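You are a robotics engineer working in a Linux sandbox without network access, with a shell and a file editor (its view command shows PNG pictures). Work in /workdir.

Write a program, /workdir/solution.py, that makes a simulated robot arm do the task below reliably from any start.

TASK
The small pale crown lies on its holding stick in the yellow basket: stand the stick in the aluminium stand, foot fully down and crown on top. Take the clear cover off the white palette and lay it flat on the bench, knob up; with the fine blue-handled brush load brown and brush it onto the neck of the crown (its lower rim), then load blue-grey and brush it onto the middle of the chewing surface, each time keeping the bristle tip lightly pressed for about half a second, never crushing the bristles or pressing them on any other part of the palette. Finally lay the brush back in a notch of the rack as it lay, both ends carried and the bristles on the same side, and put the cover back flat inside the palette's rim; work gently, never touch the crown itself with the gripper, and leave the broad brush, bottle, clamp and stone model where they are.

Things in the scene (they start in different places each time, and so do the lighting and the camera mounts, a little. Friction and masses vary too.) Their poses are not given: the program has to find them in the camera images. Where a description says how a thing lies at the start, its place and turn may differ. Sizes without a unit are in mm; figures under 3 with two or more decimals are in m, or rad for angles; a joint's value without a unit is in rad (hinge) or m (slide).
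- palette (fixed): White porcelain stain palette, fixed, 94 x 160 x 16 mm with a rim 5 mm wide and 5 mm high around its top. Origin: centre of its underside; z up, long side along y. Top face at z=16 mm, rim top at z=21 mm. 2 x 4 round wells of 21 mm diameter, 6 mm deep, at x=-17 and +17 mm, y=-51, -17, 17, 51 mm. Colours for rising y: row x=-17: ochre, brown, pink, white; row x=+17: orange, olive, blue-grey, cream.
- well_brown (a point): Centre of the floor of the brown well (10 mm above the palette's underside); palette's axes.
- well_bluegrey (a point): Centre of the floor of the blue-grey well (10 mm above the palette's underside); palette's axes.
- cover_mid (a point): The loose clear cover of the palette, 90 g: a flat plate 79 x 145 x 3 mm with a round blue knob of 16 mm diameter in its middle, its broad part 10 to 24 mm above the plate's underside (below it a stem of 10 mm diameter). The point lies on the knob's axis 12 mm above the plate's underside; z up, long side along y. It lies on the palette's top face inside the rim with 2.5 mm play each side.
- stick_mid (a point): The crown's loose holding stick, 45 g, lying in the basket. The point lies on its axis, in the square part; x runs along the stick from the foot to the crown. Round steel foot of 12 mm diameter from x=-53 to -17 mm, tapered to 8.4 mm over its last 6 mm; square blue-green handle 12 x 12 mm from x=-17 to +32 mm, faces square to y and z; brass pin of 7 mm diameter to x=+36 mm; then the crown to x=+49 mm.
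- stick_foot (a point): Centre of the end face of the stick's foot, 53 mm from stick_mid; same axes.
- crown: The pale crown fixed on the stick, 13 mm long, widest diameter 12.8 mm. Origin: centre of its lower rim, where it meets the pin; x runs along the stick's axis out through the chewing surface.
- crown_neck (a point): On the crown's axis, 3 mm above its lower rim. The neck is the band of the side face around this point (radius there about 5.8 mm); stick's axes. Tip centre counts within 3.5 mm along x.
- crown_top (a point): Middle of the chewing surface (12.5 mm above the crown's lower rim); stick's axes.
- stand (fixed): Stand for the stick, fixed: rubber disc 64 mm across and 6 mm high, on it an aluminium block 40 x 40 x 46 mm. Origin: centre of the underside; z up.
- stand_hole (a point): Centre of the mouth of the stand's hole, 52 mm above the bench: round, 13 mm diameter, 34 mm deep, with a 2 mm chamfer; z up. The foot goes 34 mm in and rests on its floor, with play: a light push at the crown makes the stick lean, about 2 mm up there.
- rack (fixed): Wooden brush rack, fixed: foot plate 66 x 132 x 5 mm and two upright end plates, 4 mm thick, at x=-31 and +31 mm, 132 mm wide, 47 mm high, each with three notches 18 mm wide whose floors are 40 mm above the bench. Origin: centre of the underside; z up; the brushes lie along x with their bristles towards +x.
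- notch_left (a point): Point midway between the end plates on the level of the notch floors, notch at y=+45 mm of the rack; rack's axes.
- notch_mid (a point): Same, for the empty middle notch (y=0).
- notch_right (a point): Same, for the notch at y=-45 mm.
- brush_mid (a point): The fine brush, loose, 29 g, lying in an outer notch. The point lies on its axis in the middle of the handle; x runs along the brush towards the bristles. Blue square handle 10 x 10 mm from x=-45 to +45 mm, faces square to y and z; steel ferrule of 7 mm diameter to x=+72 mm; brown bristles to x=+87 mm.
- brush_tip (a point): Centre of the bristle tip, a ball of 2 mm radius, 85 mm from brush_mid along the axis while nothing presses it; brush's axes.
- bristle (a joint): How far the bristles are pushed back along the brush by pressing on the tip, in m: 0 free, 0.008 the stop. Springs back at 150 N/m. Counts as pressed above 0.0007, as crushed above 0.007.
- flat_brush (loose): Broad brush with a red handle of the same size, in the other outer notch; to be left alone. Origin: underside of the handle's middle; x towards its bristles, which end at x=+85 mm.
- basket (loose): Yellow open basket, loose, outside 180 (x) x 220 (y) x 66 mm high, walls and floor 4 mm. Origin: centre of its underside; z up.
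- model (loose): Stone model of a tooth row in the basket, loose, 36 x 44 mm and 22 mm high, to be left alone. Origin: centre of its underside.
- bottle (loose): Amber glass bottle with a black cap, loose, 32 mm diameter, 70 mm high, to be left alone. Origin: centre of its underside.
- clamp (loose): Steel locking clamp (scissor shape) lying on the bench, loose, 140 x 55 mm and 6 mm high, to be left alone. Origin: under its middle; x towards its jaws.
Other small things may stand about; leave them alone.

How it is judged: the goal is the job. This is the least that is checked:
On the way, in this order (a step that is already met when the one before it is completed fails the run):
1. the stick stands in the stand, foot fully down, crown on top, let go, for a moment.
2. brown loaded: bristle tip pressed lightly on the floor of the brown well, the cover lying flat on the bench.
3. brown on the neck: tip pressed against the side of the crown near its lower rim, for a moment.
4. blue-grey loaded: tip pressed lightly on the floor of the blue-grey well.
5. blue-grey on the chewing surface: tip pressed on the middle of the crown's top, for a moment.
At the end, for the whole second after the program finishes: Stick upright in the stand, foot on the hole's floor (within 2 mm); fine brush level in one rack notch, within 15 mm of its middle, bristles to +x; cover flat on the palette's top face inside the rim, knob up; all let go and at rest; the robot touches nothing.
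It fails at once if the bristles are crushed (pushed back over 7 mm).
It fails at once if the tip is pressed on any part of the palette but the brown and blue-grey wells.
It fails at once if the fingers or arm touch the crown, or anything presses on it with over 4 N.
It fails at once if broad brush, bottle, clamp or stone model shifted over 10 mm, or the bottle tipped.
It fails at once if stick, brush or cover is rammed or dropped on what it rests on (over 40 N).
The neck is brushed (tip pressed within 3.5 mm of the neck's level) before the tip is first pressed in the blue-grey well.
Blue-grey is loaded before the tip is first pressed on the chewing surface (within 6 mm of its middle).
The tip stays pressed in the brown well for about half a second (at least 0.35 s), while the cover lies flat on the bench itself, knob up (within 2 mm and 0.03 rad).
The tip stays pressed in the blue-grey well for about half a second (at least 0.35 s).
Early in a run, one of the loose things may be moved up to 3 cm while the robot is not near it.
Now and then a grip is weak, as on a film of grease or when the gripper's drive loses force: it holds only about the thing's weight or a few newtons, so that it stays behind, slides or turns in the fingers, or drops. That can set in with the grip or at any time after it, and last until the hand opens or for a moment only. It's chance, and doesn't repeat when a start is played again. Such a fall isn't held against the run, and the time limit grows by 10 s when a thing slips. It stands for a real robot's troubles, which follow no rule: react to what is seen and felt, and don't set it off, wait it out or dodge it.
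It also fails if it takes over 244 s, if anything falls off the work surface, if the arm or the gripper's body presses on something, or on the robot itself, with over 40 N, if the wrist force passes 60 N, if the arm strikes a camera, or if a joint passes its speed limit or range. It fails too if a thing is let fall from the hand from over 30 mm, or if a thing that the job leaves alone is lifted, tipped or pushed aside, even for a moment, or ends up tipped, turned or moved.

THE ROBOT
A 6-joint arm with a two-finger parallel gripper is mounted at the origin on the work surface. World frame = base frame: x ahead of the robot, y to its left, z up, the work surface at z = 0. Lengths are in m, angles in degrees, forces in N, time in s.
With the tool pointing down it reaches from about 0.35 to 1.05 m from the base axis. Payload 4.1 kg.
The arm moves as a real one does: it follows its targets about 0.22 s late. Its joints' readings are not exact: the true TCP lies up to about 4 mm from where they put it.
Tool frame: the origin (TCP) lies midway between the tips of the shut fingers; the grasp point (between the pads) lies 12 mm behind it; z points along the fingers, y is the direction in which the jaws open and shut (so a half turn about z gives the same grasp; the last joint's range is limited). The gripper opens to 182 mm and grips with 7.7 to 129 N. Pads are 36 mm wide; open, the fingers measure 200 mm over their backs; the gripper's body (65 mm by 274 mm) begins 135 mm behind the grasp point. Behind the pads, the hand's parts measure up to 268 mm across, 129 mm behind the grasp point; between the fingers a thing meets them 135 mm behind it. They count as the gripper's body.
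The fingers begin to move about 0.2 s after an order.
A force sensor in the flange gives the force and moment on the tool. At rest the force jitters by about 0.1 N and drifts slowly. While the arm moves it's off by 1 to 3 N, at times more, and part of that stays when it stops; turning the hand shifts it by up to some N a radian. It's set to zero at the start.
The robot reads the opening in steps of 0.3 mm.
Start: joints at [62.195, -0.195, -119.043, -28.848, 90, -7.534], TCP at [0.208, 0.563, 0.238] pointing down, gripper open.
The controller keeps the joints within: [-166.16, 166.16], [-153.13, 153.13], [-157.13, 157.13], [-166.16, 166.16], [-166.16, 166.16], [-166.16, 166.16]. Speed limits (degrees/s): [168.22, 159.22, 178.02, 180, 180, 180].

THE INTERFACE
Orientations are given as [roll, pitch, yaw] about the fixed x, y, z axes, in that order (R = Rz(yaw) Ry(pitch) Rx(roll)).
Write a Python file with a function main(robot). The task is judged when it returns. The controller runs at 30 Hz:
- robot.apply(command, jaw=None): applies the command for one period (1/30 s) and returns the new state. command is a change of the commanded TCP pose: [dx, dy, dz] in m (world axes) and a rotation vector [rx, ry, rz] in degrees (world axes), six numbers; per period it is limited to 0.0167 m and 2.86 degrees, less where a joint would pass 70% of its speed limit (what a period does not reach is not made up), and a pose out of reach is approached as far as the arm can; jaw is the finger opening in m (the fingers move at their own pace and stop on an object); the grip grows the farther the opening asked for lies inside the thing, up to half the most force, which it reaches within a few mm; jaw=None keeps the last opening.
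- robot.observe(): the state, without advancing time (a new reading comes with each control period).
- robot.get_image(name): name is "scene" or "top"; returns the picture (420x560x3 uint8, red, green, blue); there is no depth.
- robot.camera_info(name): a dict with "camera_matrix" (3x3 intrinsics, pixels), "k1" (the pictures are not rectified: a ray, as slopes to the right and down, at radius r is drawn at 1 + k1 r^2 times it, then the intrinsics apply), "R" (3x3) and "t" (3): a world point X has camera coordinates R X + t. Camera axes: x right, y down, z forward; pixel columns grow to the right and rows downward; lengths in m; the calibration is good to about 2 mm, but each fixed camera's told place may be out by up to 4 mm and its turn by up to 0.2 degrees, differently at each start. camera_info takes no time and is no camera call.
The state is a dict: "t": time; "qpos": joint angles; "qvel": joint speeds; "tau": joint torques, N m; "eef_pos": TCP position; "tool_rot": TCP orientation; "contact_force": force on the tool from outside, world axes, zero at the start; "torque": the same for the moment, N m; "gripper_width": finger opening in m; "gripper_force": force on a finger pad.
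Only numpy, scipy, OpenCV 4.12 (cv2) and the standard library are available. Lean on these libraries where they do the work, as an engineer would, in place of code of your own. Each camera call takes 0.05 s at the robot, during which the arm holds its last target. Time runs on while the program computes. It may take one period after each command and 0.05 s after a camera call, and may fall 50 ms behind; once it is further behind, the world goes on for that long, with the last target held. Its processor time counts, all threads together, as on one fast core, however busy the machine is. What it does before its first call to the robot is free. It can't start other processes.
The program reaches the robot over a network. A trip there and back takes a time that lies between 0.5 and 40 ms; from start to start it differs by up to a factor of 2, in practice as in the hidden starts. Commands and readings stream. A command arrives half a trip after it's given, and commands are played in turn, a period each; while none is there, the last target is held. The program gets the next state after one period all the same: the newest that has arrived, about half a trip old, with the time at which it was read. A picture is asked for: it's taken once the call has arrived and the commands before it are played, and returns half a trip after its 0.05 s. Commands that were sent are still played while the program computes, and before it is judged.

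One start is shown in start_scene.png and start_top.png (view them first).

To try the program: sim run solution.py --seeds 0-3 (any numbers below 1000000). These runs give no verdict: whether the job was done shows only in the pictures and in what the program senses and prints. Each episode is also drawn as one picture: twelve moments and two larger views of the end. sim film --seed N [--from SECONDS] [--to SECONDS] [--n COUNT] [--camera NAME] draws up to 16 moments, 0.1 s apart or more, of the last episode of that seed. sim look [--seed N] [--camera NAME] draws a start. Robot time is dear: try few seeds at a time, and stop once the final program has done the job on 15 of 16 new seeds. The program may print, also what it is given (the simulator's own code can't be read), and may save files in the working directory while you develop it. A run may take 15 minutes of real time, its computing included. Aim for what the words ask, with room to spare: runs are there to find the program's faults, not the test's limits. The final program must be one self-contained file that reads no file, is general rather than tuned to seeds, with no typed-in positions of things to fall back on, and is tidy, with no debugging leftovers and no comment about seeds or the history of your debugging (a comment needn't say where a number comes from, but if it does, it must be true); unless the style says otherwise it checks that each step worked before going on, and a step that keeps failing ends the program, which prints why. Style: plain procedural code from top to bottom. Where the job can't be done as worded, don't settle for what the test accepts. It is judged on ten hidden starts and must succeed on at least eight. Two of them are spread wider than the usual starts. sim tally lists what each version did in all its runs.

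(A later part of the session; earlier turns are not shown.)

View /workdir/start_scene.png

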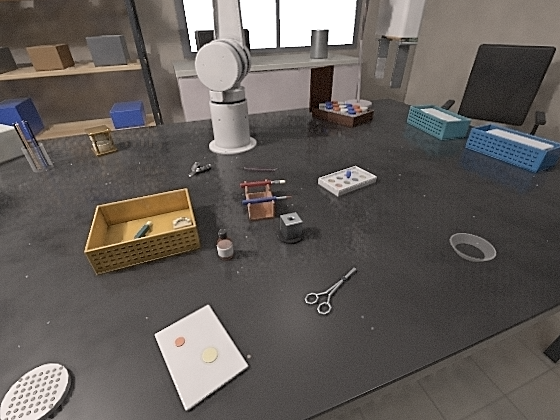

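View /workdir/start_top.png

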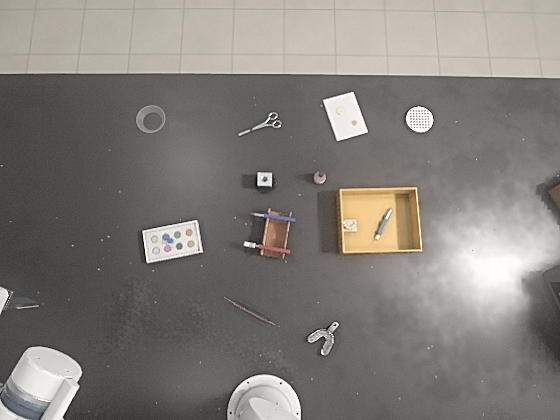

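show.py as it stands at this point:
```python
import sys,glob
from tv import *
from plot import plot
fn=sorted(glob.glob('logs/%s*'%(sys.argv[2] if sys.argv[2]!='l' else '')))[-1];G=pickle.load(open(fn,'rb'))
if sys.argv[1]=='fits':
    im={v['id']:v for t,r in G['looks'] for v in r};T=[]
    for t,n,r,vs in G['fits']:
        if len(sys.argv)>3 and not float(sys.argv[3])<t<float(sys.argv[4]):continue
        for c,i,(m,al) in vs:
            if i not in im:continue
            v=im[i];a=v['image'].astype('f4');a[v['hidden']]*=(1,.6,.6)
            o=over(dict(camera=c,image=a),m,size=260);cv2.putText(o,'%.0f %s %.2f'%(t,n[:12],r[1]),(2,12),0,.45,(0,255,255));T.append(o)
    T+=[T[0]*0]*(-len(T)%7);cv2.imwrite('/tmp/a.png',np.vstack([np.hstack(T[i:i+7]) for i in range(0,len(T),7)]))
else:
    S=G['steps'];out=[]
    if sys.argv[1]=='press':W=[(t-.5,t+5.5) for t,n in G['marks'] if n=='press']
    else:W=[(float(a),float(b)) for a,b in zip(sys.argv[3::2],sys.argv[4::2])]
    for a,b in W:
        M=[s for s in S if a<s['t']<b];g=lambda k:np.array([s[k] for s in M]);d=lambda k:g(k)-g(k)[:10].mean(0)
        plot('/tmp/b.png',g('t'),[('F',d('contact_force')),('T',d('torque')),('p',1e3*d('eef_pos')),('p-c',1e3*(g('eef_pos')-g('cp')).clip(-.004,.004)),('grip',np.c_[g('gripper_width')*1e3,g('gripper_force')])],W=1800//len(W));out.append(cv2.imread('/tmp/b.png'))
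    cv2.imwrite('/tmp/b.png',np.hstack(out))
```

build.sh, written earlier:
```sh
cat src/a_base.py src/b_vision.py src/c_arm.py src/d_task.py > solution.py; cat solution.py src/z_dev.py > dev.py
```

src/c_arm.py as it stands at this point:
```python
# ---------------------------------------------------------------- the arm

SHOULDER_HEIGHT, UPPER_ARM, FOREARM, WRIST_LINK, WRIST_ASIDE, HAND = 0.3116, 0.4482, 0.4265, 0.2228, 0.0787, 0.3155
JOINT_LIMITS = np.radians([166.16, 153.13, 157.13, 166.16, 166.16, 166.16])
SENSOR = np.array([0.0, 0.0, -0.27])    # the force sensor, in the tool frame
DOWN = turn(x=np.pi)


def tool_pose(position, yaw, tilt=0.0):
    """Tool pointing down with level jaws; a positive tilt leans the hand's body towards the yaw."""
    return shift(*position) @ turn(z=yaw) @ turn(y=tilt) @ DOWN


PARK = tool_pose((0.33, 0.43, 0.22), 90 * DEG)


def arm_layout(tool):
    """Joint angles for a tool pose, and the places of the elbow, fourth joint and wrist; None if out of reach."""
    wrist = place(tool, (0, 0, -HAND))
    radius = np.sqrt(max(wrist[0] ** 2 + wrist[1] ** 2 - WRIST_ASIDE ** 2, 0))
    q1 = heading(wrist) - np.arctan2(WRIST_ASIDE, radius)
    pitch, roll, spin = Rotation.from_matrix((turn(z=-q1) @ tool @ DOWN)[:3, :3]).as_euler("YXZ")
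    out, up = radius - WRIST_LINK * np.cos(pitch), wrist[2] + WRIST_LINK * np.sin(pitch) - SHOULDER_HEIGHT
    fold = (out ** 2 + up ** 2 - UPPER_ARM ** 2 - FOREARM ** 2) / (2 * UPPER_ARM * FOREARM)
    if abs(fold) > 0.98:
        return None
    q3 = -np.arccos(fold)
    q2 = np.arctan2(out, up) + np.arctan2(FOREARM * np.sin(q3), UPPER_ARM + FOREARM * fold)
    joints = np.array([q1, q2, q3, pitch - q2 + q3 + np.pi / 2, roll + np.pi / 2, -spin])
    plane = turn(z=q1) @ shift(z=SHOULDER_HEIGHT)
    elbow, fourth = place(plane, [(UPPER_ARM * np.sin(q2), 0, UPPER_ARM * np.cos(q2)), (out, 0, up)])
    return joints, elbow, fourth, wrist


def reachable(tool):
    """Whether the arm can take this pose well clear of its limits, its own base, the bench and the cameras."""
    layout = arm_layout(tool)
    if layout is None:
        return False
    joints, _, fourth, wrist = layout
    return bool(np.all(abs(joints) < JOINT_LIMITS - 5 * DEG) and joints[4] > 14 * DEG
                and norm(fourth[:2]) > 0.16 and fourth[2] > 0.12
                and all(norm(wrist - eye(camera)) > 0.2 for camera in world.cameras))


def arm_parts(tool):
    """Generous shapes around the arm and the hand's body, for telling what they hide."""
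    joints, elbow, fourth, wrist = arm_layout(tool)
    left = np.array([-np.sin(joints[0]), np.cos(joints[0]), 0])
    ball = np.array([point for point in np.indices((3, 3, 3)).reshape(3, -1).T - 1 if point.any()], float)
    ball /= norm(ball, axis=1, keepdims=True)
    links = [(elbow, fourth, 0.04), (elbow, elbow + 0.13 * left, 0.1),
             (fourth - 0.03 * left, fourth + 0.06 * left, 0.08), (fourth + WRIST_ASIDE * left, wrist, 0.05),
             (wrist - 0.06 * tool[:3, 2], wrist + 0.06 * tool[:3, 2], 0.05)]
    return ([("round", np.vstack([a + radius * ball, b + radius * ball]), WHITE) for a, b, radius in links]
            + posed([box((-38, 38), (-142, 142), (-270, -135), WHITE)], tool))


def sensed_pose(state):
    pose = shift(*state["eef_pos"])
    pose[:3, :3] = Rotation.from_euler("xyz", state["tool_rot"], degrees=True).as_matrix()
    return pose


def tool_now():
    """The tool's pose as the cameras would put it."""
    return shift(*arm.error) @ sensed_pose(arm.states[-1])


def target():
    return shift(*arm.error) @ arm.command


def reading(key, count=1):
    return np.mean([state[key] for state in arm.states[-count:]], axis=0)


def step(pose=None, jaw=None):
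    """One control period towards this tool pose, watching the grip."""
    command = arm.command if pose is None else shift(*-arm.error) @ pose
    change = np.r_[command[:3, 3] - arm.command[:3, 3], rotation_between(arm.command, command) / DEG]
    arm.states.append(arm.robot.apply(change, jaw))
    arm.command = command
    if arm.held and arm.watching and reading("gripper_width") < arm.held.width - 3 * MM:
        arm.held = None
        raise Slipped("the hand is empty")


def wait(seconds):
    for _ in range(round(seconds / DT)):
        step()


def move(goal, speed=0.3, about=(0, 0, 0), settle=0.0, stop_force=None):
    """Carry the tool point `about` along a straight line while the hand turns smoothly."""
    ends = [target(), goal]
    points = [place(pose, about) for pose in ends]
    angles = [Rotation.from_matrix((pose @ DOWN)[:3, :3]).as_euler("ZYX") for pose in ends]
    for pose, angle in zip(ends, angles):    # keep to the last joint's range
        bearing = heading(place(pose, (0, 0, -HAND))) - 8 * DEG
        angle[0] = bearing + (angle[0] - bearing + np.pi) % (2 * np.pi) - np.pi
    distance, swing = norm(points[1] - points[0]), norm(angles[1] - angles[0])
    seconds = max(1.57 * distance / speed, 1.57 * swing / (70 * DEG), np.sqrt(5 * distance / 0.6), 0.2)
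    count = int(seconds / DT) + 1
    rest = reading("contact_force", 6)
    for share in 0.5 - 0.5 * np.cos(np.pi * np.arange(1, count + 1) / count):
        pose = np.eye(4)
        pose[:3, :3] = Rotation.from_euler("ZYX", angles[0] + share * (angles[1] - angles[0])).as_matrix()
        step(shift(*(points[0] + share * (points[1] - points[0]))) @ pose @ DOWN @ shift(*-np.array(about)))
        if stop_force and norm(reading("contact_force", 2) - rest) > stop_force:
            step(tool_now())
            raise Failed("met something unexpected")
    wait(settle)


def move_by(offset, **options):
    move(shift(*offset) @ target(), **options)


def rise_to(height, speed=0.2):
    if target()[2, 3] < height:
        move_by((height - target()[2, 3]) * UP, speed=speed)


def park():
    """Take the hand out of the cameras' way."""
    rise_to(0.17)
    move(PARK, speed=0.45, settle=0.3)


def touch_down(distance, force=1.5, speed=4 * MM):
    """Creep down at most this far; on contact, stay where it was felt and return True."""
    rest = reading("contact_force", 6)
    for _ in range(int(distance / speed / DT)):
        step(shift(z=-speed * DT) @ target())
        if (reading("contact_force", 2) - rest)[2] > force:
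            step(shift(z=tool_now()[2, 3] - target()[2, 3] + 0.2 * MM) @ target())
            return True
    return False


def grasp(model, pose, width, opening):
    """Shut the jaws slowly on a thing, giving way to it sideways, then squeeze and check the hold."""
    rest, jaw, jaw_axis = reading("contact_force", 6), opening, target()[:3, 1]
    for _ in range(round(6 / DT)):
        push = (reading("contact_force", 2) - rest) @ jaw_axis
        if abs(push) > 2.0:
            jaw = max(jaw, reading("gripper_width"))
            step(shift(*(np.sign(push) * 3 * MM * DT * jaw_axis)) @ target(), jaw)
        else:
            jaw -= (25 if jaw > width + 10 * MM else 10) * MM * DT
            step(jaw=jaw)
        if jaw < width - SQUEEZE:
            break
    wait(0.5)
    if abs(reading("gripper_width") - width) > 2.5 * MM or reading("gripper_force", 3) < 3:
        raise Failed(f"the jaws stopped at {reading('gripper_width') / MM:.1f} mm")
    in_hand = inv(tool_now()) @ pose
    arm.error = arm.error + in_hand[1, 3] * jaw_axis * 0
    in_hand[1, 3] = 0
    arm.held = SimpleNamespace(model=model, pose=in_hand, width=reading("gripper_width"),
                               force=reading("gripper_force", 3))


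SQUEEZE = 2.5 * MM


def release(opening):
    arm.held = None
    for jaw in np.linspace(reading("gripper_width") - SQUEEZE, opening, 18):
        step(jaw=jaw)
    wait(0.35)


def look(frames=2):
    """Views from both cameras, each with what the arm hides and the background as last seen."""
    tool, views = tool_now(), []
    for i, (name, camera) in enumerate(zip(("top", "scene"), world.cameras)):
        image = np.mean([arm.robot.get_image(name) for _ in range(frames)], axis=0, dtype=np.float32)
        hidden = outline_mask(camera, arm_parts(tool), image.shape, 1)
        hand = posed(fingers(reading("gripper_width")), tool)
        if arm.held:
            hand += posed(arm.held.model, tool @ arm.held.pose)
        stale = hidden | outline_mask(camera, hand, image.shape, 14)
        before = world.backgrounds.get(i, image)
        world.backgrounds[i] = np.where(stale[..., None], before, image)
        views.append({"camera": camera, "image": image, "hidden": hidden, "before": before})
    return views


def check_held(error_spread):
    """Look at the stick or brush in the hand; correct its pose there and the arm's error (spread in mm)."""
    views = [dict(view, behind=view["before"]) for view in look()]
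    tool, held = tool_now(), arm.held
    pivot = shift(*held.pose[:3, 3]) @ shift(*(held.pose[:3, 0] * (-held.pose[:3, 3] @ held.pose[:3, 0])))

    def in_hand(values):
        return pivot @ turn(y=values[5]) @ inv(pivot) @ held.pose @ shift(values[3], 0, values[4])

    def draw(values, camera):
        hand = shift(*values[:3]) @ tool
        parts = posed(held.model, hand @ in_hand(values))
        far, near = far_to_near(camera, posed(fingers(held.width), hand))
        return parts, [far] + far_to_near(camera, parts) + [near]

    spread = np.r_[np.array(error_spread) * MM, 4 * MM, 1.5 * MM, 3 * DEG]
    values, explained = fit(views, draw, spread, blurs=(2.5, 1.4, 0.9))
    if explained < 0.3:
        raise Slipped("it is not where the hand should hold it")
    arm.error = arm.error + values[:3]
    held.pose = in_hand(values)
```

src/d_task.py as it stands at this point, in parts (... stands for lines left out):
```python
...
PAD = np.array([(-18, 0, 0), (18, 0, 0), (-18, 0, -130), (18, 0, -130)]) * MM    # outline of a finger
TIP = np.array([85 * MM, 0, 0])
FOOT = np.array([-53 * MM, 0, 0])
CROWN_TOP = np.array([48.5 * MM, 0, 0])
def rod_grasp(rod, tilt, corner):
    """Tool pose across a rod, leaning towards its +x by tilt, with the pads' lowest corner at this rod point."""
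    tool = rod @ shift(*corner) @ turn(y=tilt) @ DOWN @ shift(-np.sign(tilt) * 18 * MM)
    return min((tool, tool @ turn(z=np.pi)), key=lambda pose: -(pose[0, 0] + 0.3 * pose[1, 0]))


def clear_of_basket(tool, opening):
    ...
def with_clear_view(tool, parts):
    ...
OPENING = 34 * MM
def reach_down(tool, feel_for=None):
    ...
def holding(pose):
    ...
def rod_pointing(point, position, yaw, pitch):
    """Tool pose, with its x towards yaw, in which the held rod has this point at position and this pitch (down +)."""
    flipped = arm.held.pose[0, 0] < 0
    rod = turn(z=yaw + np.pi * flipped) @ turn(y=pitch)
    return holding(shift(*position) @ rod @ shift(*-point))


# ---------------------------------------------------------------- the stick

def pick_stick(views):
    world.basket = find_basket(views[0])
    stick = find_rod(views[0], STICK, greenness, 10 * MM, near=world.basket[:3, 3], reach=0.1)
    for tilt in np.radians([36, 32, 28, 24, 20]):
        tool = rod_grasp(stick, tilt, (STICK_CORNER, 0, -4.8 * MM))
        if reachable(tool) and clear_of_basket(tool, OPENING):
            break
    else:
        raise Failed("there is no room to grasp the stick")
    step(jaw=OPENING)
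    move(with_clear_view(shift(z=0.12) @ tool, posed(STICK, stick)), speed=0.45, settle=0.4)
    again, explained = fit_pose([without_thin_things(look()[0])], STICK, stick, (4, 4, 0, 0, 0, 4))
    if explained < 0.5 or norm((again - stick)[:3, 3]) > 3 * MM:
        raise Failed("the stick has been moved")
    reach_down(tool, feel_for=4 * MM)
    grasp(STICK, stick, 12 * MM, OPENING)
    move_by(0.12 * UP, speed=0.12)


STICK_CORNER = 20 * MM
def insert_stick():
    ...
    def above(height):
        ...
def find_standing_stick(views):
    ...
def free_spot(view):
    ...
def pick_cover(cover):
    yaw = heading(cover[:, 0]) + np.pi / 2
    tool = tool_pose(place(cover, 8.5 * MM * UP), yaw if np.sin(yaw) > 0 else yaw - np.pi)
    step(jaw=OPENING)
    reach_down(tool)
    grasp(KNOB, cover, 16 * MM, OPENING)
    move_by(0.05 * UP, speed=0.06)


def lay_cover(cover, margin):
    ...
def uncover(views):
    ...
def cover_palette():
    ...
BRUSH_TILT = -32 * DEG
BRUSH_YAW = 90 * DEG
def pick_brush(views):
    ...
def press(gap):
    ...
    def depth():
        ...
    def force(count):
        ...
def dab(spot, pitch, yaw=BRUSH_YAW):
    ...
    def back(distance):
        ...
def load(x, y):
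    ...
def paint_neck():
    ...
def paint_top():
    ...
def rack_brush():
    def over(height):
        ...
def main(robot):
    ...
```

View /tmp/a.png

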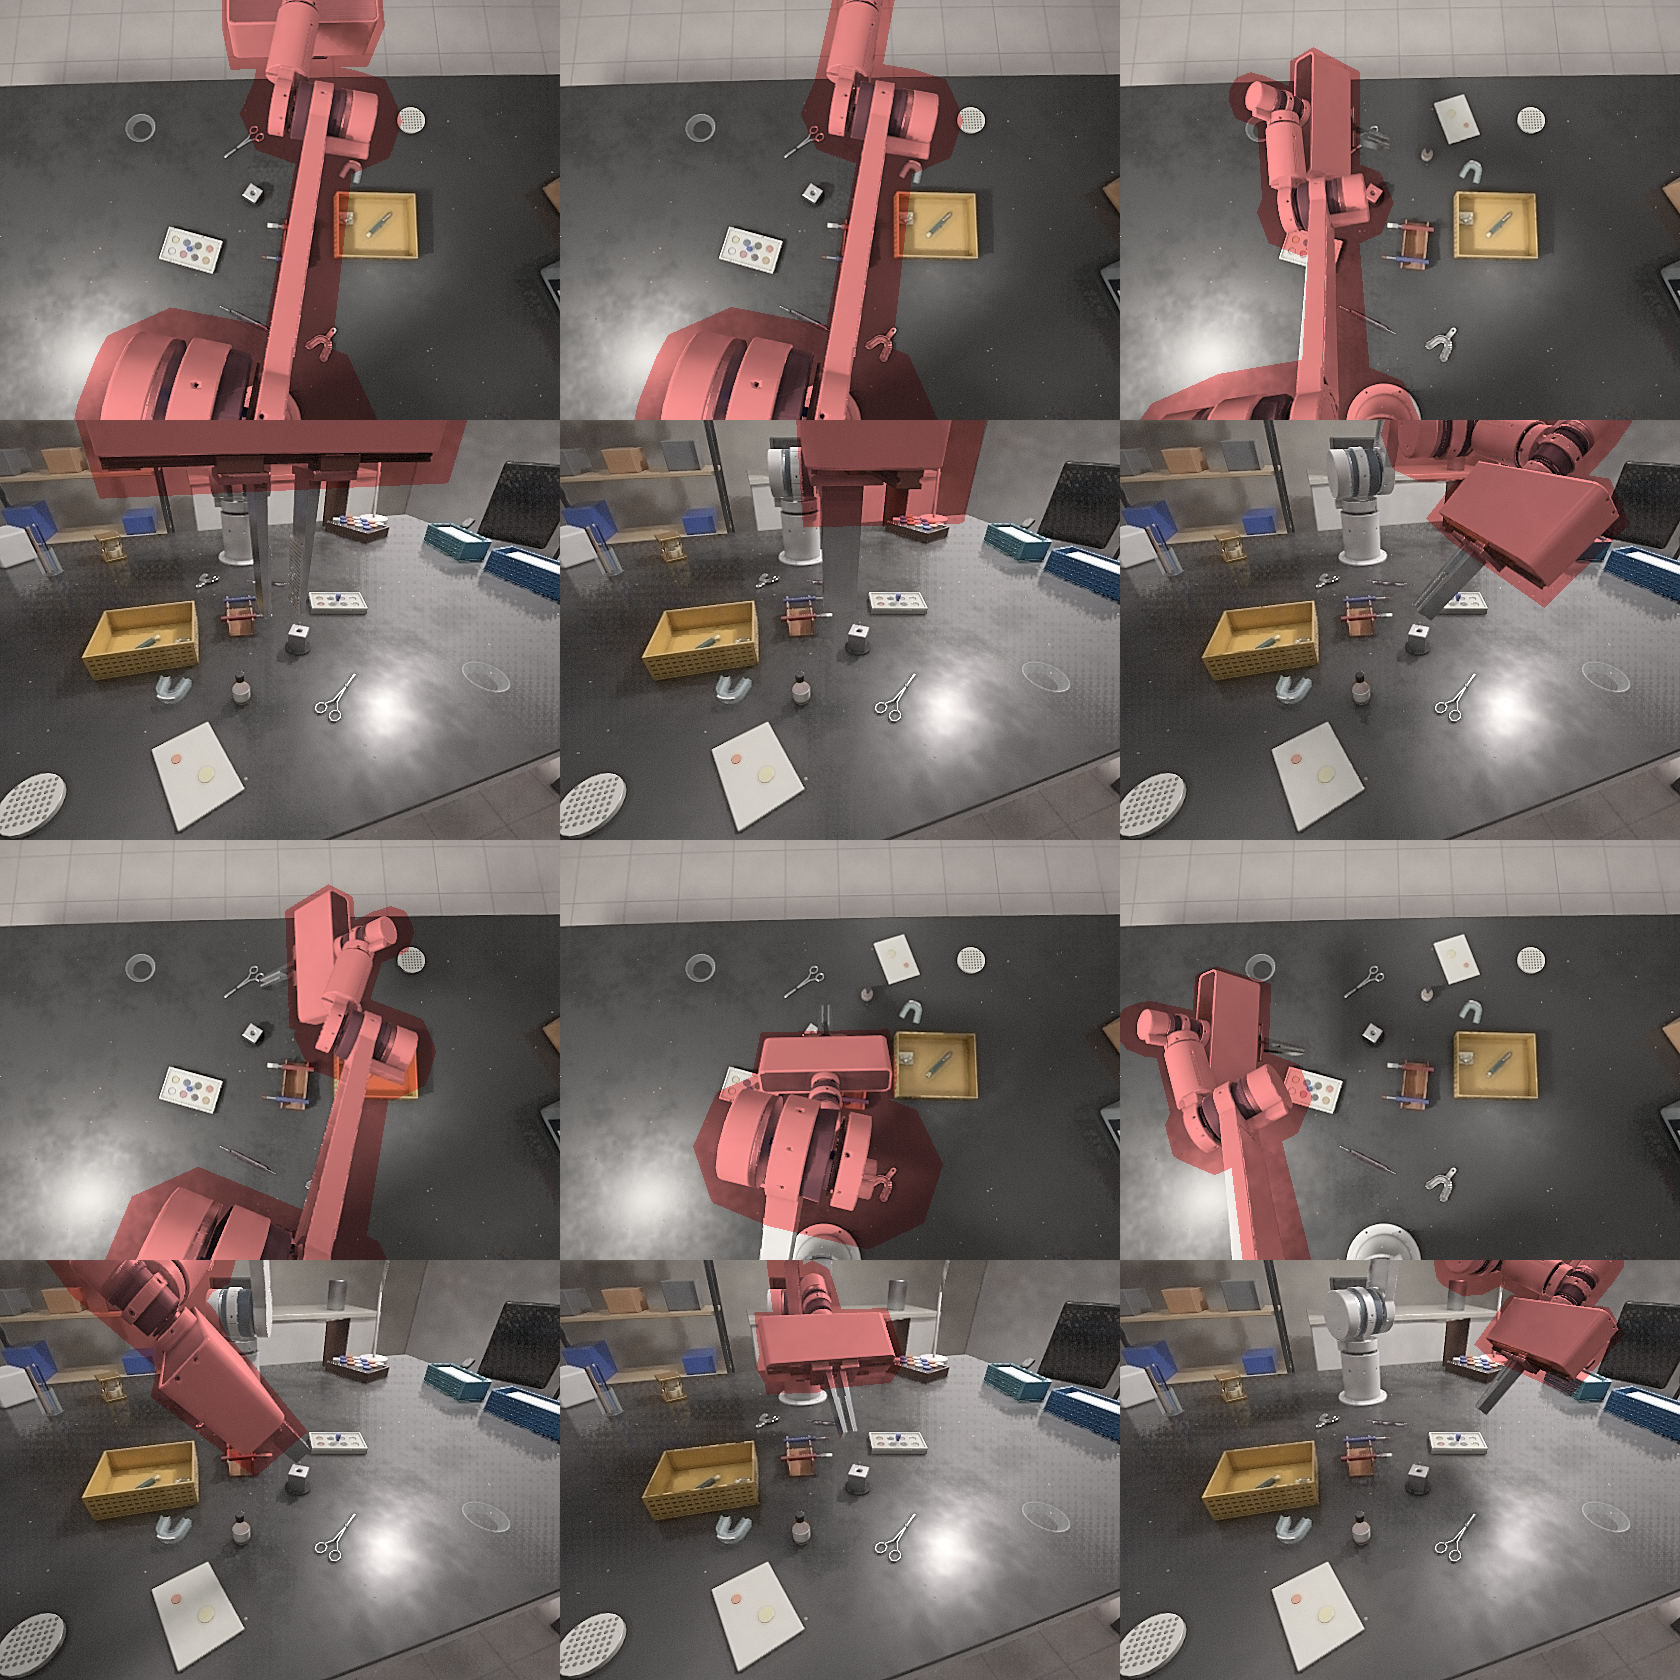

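```bash
cd /workdir; python3 - <<'E'
def rep(f,*prs):
    s=open(f).read()
    for a,b in zip(prs[::2],prs[1::2]):
        assert a in s,a
        s=s.replace(a,b)
    open(f,'w').write(s)
rep('src/c_arm.py','(elbow, fourth, 0.04)','(elbow + 0.015 * left, fourth + 0.015 * left, 0.035)','(fourth - 0.03 * left, fourth + 0.06 * left, 0.08)','(fourth - 0.015 * left, fourth + 0.07 * left, 0.07)')
rep('src/d_task.py','''    return min((tool, tool @ turn(z=np.pi)), key=lambda pose: -(pose[0, 0] + 0.3 * pose[1, 0]))''','''    return tool if np.cos(heading(tool[:, 0]) - heading(tool[:, 3]) - 45 * DEG) > 0 else tool @ turn(z=np.pi)''',
'''    flipped = arm.held.pose[0, 0] < 0
    rod = turn(z=yaw + np.pi * flipped) @ turn(y=pitch)
    return holding(shift(*position) @ rod @ shift(*-point))''','''    return holding(shift(*position) @ turn(z=yaw) @ turn(y=pitch) @ shift(*-point))''')
E
sh build.sh; sim run dev.py --seeds 0; python3 show.py fits l; python3 show.py press l
```

```text
seed 0: ran (20.62 s, 4.15 s of it while the program computed)
  peaks (forces smoothed over 0.04 s; joint_speed as a share of its limit): {'wrist_N': 1.53, 'joint_speed': 0.44}
  printed:
    5.7 pick_stick
       19.3 touch False 55.62625807522902
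    19.3   !! pick_stick found no floor under the fingers
    Stopped: found no floor under the fingers
    end 19.3
    logs/000_6222.pkl
seed 0 drawn, picture: /workdir/pics/film_42_0.png
1 run
Traceback (most recent call last):
  File "/workdir/show.py", line 21, in <module>
    cv2.imwrite('/tmp/b.png',np.hstack(out))
                             ~~~~~~~~~^^^^^
ValueError: need at least one array to concatenate
```

```bash
cd /workdir; python3 -c "
import pickle,numpy as np
np.set_printoptions(precision=1,suppress=True,linewidth=200)
G=pickle.load(open('logs/000_6222.pkl','rb'))
for s in G['steps'][::10]:print(round(s['t'],1),s['cp']*1e3,s['eef_pos']*1e3,s['tool_rot'],s['qpos'])"
```

```text
3.7 [207.6 562.4 237.8] [207.6 562.4 237.8] [-180.     0.1   69.7] [  62.2   -0.2 -119.1  -28.8   90.    -7.5]
4.0 [228.4 540.  234.8] [209.6 561.  238.1] [-180.     0.1   70.7] [  62.    -0.3 -119.2  -28.8   90.    -8.8]
4.3 [276.6 487.8 227.8] [241.5 525.8 233.1] [-180.     0.1   76.1] [  57.5   -2.5 -122.1  -29.4   90.   -18.6]
4.7 [319.5 441.4 221.5] [290.5 473.3 226.3] [-179.9    0.1   84. ] [  50.3   -5.2 -125.6  -30.3   90.   -33.7]
5.0 [330. 430. 220.] [323.8 437.1 221.4] [-179.9    0.1   89.2] [  45.1   -6.3 -127.3  -30.9   90.   -44. ]
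5.3 [330. 430. 220.] [329.7 430.9 220.7] [180.  -0.  90.] [  44.2   -6.5 -127.7  -31.2   90.   -45.8]
5.7 [330. 430. 220.] [330.3 430.3 220.7] [180.  -0.  90.] [  44.1   -6.6 -127.7  -31.2   90.   -45.9]
7.2 [331.1 418.1 219.6] [330.2 429.3 220.5] [180.   -0.1  89.9] [  44.    -6.7 -127.9  -31.3   90.1  -45.9]
7.5 [334.1 369.9 215.1] [331.8 404.5 218.4] [180.   -1.1  85.6] [  41.5   -9.5 -131.   -32.3   90.8  -44.1]
7.8 [339.2 288.7 207.6] [335.7 345.1 213.2] [180.   -3.4  75.5] [  34.9  -16.5 -138.1  -34.2   92.2  -40.6]
8.2 [345.9 181.3 197.7] [341.2 255.2 205.1] [180.   -6.9  60.3] [  23.   -27.7 -147.5  -35.2   94.2  -37.1]
8.5 [353.7  56.6 186.1] [351.8 142.9 198.9] [179.8 -11.6  41.1] [   4.3  -41.8 -155.9  -33.5   96.8  -36.1]
8.8 [361.9 -75.2 174. ] [373.4  14.  214.8] [-179.5  -15.4   19. ] [ -18.5  -49.  -157.2  -30.2   99.7  -36.6]
9.2 [ 369.9 -203.2  162.1] [ 389.2 -122.9  226.4] [-179.   -19.5   -3.2] [ -38.1  -42.6 -157.2  -40.3  101.8  -33.4]
9.5 [ 377.  -316.8  151.6] [ 399.3 -246.7  220. ] [-178.   -23.7  -24.5] [ -49.3  -23.9 -157.2  -64.3  101.6  -23.1]
9.8 [ 382.6 -406.7  143.3] [ 401.7 -349.6  205.2] [-177.7  -27.   -42.7] [ -53.9   -3.8 -154.2  -86.5   97.3  -10.1]
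10.2 [ 386.3 -465.4  137.9] [ 406.2 -429.9  197.7] [-177.7  -30.   -56.3] [ -55.2    9.3 -148.4  -97.7   91.7    1. ]
10.5 [ 387.7 -488.1  135.8] [ 409.  -478.8  194. ] [-177.9  -32.   -64.4] [ -55.3   15.7 -143.8 -101.4   87.3    7.7]
10.8 [ 387.7 -488.3  135.8] [ 410.6 -496.4  193.6] [-178.1  -32.7  -66.7] [ -55.3   17.6 -141.9 -102.    85.7    9.6]
11.4 [ 397.6 -477.4  132.5] [ 411.  -497.9  193.6] [-178.2  -32.8  -66.8] [ -55.3   17.8 -141.7 -102.1   85.6    9.7]
11.8 [ 439.2 -431.9  118.5] [ 436.2 -476.8  190.1] [-178.1  -33.3  -64. ] [ -52.4   19.  -141.9 -103.9   85.6    9.7]
12.1 [ 489.9 -376.2  101.5] [ 481.1 -423.4  171.2] [-178.3  -32.9  -57.4] [ -46.2   22.  -142.6 -107.3   85.6    9.4]
12.4 [ 520.  -343.1   91.4] [ 522.3 -369.9  151.2] [-178.6  -32.3  -51. ] [ -40.2   25.4 -142.5 -110.    85.6    9.2]
12.8 [ 521.9 -341.1   90.7] [ 544.5 -350.9  148.4] [-178.3  -32.7  -48.5] [ -37.8   26.8 -141.5 -110.9   85.9    9. ]
13.1 [ 521.9 -341.1   86.1] [ 546.  -350.2  147.9] [-178.2  -32.8  -48.4] [ -37.7   27.1 -141.5 -111.2   86.     9. ]
13.4 [ 521.9 -341.1   74.7] [ 546.2 -349.9  140.4] [-178.2  -32.8  -48.3] [ -37.7   28.5 -141.4 -112.5   86.     9. ]
13.8 [ 521.9 -341.1   59.2] [ 546.3 -349.9  127.3] [-178.2  -32.8  -48.3] [ -37.7   31.2 -141.2 -114.9   86.     9. ]
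14.1 [ 521.9 -341.1   43.2] [ 546.3 -349.8  111.3] [-178.2  -32.8  -48.3] [ -37.7   34.4 -140.8 -117.7   86.     9. ]
14.4 [ 521.9 -341.1   30.3] [ 546.3 -349.8   96.1] [-178.2  -32.8  -48.3] [ -37.7   37.4 -140.4 -120.3   86.     9. ]
14.8 [ 521.9 -341.1   23.4] [ 546.3 -349.8   85.1] [-178.2  -32.8  -48.3] [ -37.7   39.6 -140.  -122.2   86.     9. ]
15.1 [ 521.9 -341.1   22.8] [ 546.3 -349.8   80.8] [-178.2  -32.8  -48.3] [ -37.7   40.5 -139.8 -122.9   86.     9. ]
15.4 [ 521.9 -341.1   22.2] [ 546.3 -349.9   80.7] [-178.2  -32.8  -48.3] [ -37.7   40.5 -139.8 -122.9   86.     9. ]
15.8 [ 521.9 -341.1   20.9] [ 546.2 -349.8   79.5] [-178.2  -32.8  -48.3] [ -37.7   40.7 -139.7 -123.1   86.     9. ]
16.1 [ 521.9 -341.1   19.6] [ 546.3 -349.8   78.1] [-178.2  -32.8  -48.3] [ -37.7   41.  -139.7 -123.3   86.     9. ]
16.4 [ 521.9 -341.1   18.2] [ 546.3 -349.8   76.8] [-178.2  -32.8  -48.3] [ -37.7   41.3 -139.6 -123.5   86.     9. ]
16.8 [ 521.9 -341.1   16.9] [ 546.3 -349.8   75.5] [-178.2  -32.8  -48.3] [ -37.7   41.5 -139.6 -123.7   86.     9. ]
17.1 [ 521.9 -341.1   15.6] [ 546.3 -349.8   74.1] [-178.2  -32.8  -48.3] [ -37.7   41.8 -139.5 -123.9   86.     9. ]
17.4 [ 521.9 -341.1   14.2] [ 546.2 -349.8   72.8] [-178.2  -32.8  -48.3] [ -37.7   42.1 -139.5 -124.1   86.     9. ]
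17.8 [ 521.9 -341.1   12.9] [ 546.3 -349.8   71.5] [-178.2  -32.8  -48.3] [ -37.7   42.3 -139.4 -124.3   86.     9. ]
18.1 [ 521.9 -341.1   11.6] [ 546.2 -349.8   70.1] [-178.2  -32.8  -48.3] [ -37.7   42.6 -139.3 -124.5   86.     9. ]
18.4 [ 521.9 -341.1   10.2] [ 546.3 -349.8   68.8] [-178.2  -32.8  -48.3] [ -37.7   42.8 -139.3 -124.7   86.     9. ]
18.8 [ 521.9 -341.1    8.9] [ 546.3 -349.8   67.5] [-178.2  -32.8  -48.3] [ -37.7   43.1 -139.2 -124.9   86.     9. ]
19.1 [ 521.9 -341.1    7.6] [ 546.3 -349.8   66.2] [-178.2  -32.8  -48.3] [ -37.7   43.4 -139.2 -125.1   86.     9. ]
```

```bash
cd /workdir; cat > ed.py <<'E'
def rep(f,*prs):
    s=open(f).read()
    for a,b in zip(prs[::2],prs[1::2]):
        assert s.count(a)==1,(s.count(a),a)
        s=s.replace(a,b)
    open(f,'w').write(s)
def between(f,a,b,new):
    s=open(f).read();i=s.index(a);j=s.index(b,i) if b else len(s);open(f,'w').write(s[:i]+new+s[j:])
E
python3 - <<'E'
from ed import *
between('src/c_arm.py','def move(','def move_by','''def path_between(start, goal, about):
    """Function from 0..1 to tool poses that sweep the tool point `about` round the base while the hand turns."""
    ends = []
    for pose in (start, goal):
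        point = place(pose, about)
        yaw, tilt, roll = Rotation.from_matrix((pose @ DOWN)[:3, :3]).as_euler("ZYX")
        bearing = heading(place(pose, (0, 0, -HAND))) - 8 * DEG
        yaw = bearing + (yaw - bearing + np.pi) % (2 * np.pi) - np.pi    # within the last joint's range
        ends.append(np.array([heading(point), norm(point[:2]), point[2], yaw, tilt, roll]))

    def pose_at(share):
        bearing, radius, height, yaw, tilt, roll = ends[0] + share * (ends[1] - ends[0])
        position = radius * np.cos(bearing), radius * np.sin(bearing), height
        return tool_pose(position, yaw, tilt) @ turn(x=roll) @ shift(*-np.array(about))

    return pose_at


def move(goal, speed=0.3, about=(0, 0, 0), settle=0.0, stop_force=None):
    """Move smoothly to a tool pose, no faster than speed; stop at any force above stop_force."""
    pose_at = path_between(target(), goal, about)
    layouts = [arm_layout(pose_at(share)) for share in np.linspace(0, 1, 9)]
    if any(layout is None or np.any(abs(layout[0]) > JOINT_LIMITS - DEG) for layout in layouts):
        raise Failed("the arm cannot get there")
    swing = 8 * abs(np.diff([layout[0] for layout in layouts], axis=0)).max()
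    angle = norm(rotation_between(pose_at(0.45), pose_at(0.55))) * 10
    distance = norm(place(goal, about) - place(target(), about))
    seconds = max(1.57 * distance / speed, swing / (55 * DEG), angle / (48 * DEG), np.sqrt(8 * distance), 0.2)
    count = int(seconds / DT) + 1
    rest = reading("contact_force", 6)
    for share in 0.5 - 0.5 * np.cos(np.pi * np.arange(1, count + 1) / count):
        step(pose_at(share))
        if stop_force and norm(reading("contact_force", 2) - rest) > stop_force:
            step(tool_now())
            raise Failed("met something unexpected")
    wait(settle)


''')
rep('src/c_arm.py','(0.33, 0.43, 0.22)','(0.34, 0.47, 0.22)','speed=0.45','speed=0.4')
rep('src/d_task.py','''        step(jaw=OPENING)
        park()
        wait(0.5)
        arm.command = sensed_pose(arm.states[-1])
        pick_stick(look())''','''        pick_stick(views)''','''speed=0.45, settle=0.4)
''','''speed=0.4, settle=0.7)
    arm.command = sensed_pose(arm.states[-1])
''')
E
sh build.sh; sim run dev.py --seeds 0; python3 show.py fits l; python3 show.py press l
```

```text
seed 0: ran (97.81 s, 5.23 s of it while the program computed)
  peaks (forces smoothed over 0.04 s; joint_speed as a share of its limit): {'wrist_N': 14.62, 'joint_speed': 0.41}
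  printed:
    0.0 pick_stick
       15.5 touch True 5.717344087396828
       18.6 grasp w 11.2 F 64.3 err [ 0.   0.  -1.7]
    20.2 insert_stick
       25.9 held [ 3.6  2.   0.1  7.7 -0.8 -1.7] expl 0.91 err [ 3.6  2.  -1.6]
       standing [ 1.9  3.8 12.6] expl 0.89
    45.4 uncover
       53.2 grasp w 14.7 F 60.4 err [ 3.6  2.  -1.6]
       59.4 touch True [602.9 189.5   0.3]
    64.0 pick_brush
       73.2 grasp w 9.6 F 64.5 err [ 4.5  0.5 -1.9]
       75.0 held [ -2.3  -3.5   1.2   4.3   1.4 -18.6] expl 0.74 err [ 2.3 -3.1 -0.7]
    75.0 load
       79.4 held [ 2.3  3.7  0.3 -2.1 -3.2 23. ] expl 0.88 err [ 4.5  0.7 -0.3]
    85.1 paint_neck
       89.3 held [ -2.2  -3.5   0.2   0.4   1.4 -13.7] expl 0.87 err [ 2.4 -2.8 -0.2]
    96.1   !! find_standing_stick the stick does not stand in the stand
    96.1   !! paint_neck the stick does not stand in the stand
    Stopped: the stick does not stand in the stand
    end 96.1
    logs/001_6222.pkl
seed 0 drawn, picture: /workdir/pics/film_43_0.png
1 run
```

View /tmp/a.png

View /tmp/b.png

View /workdir/pics/film_43_0.png

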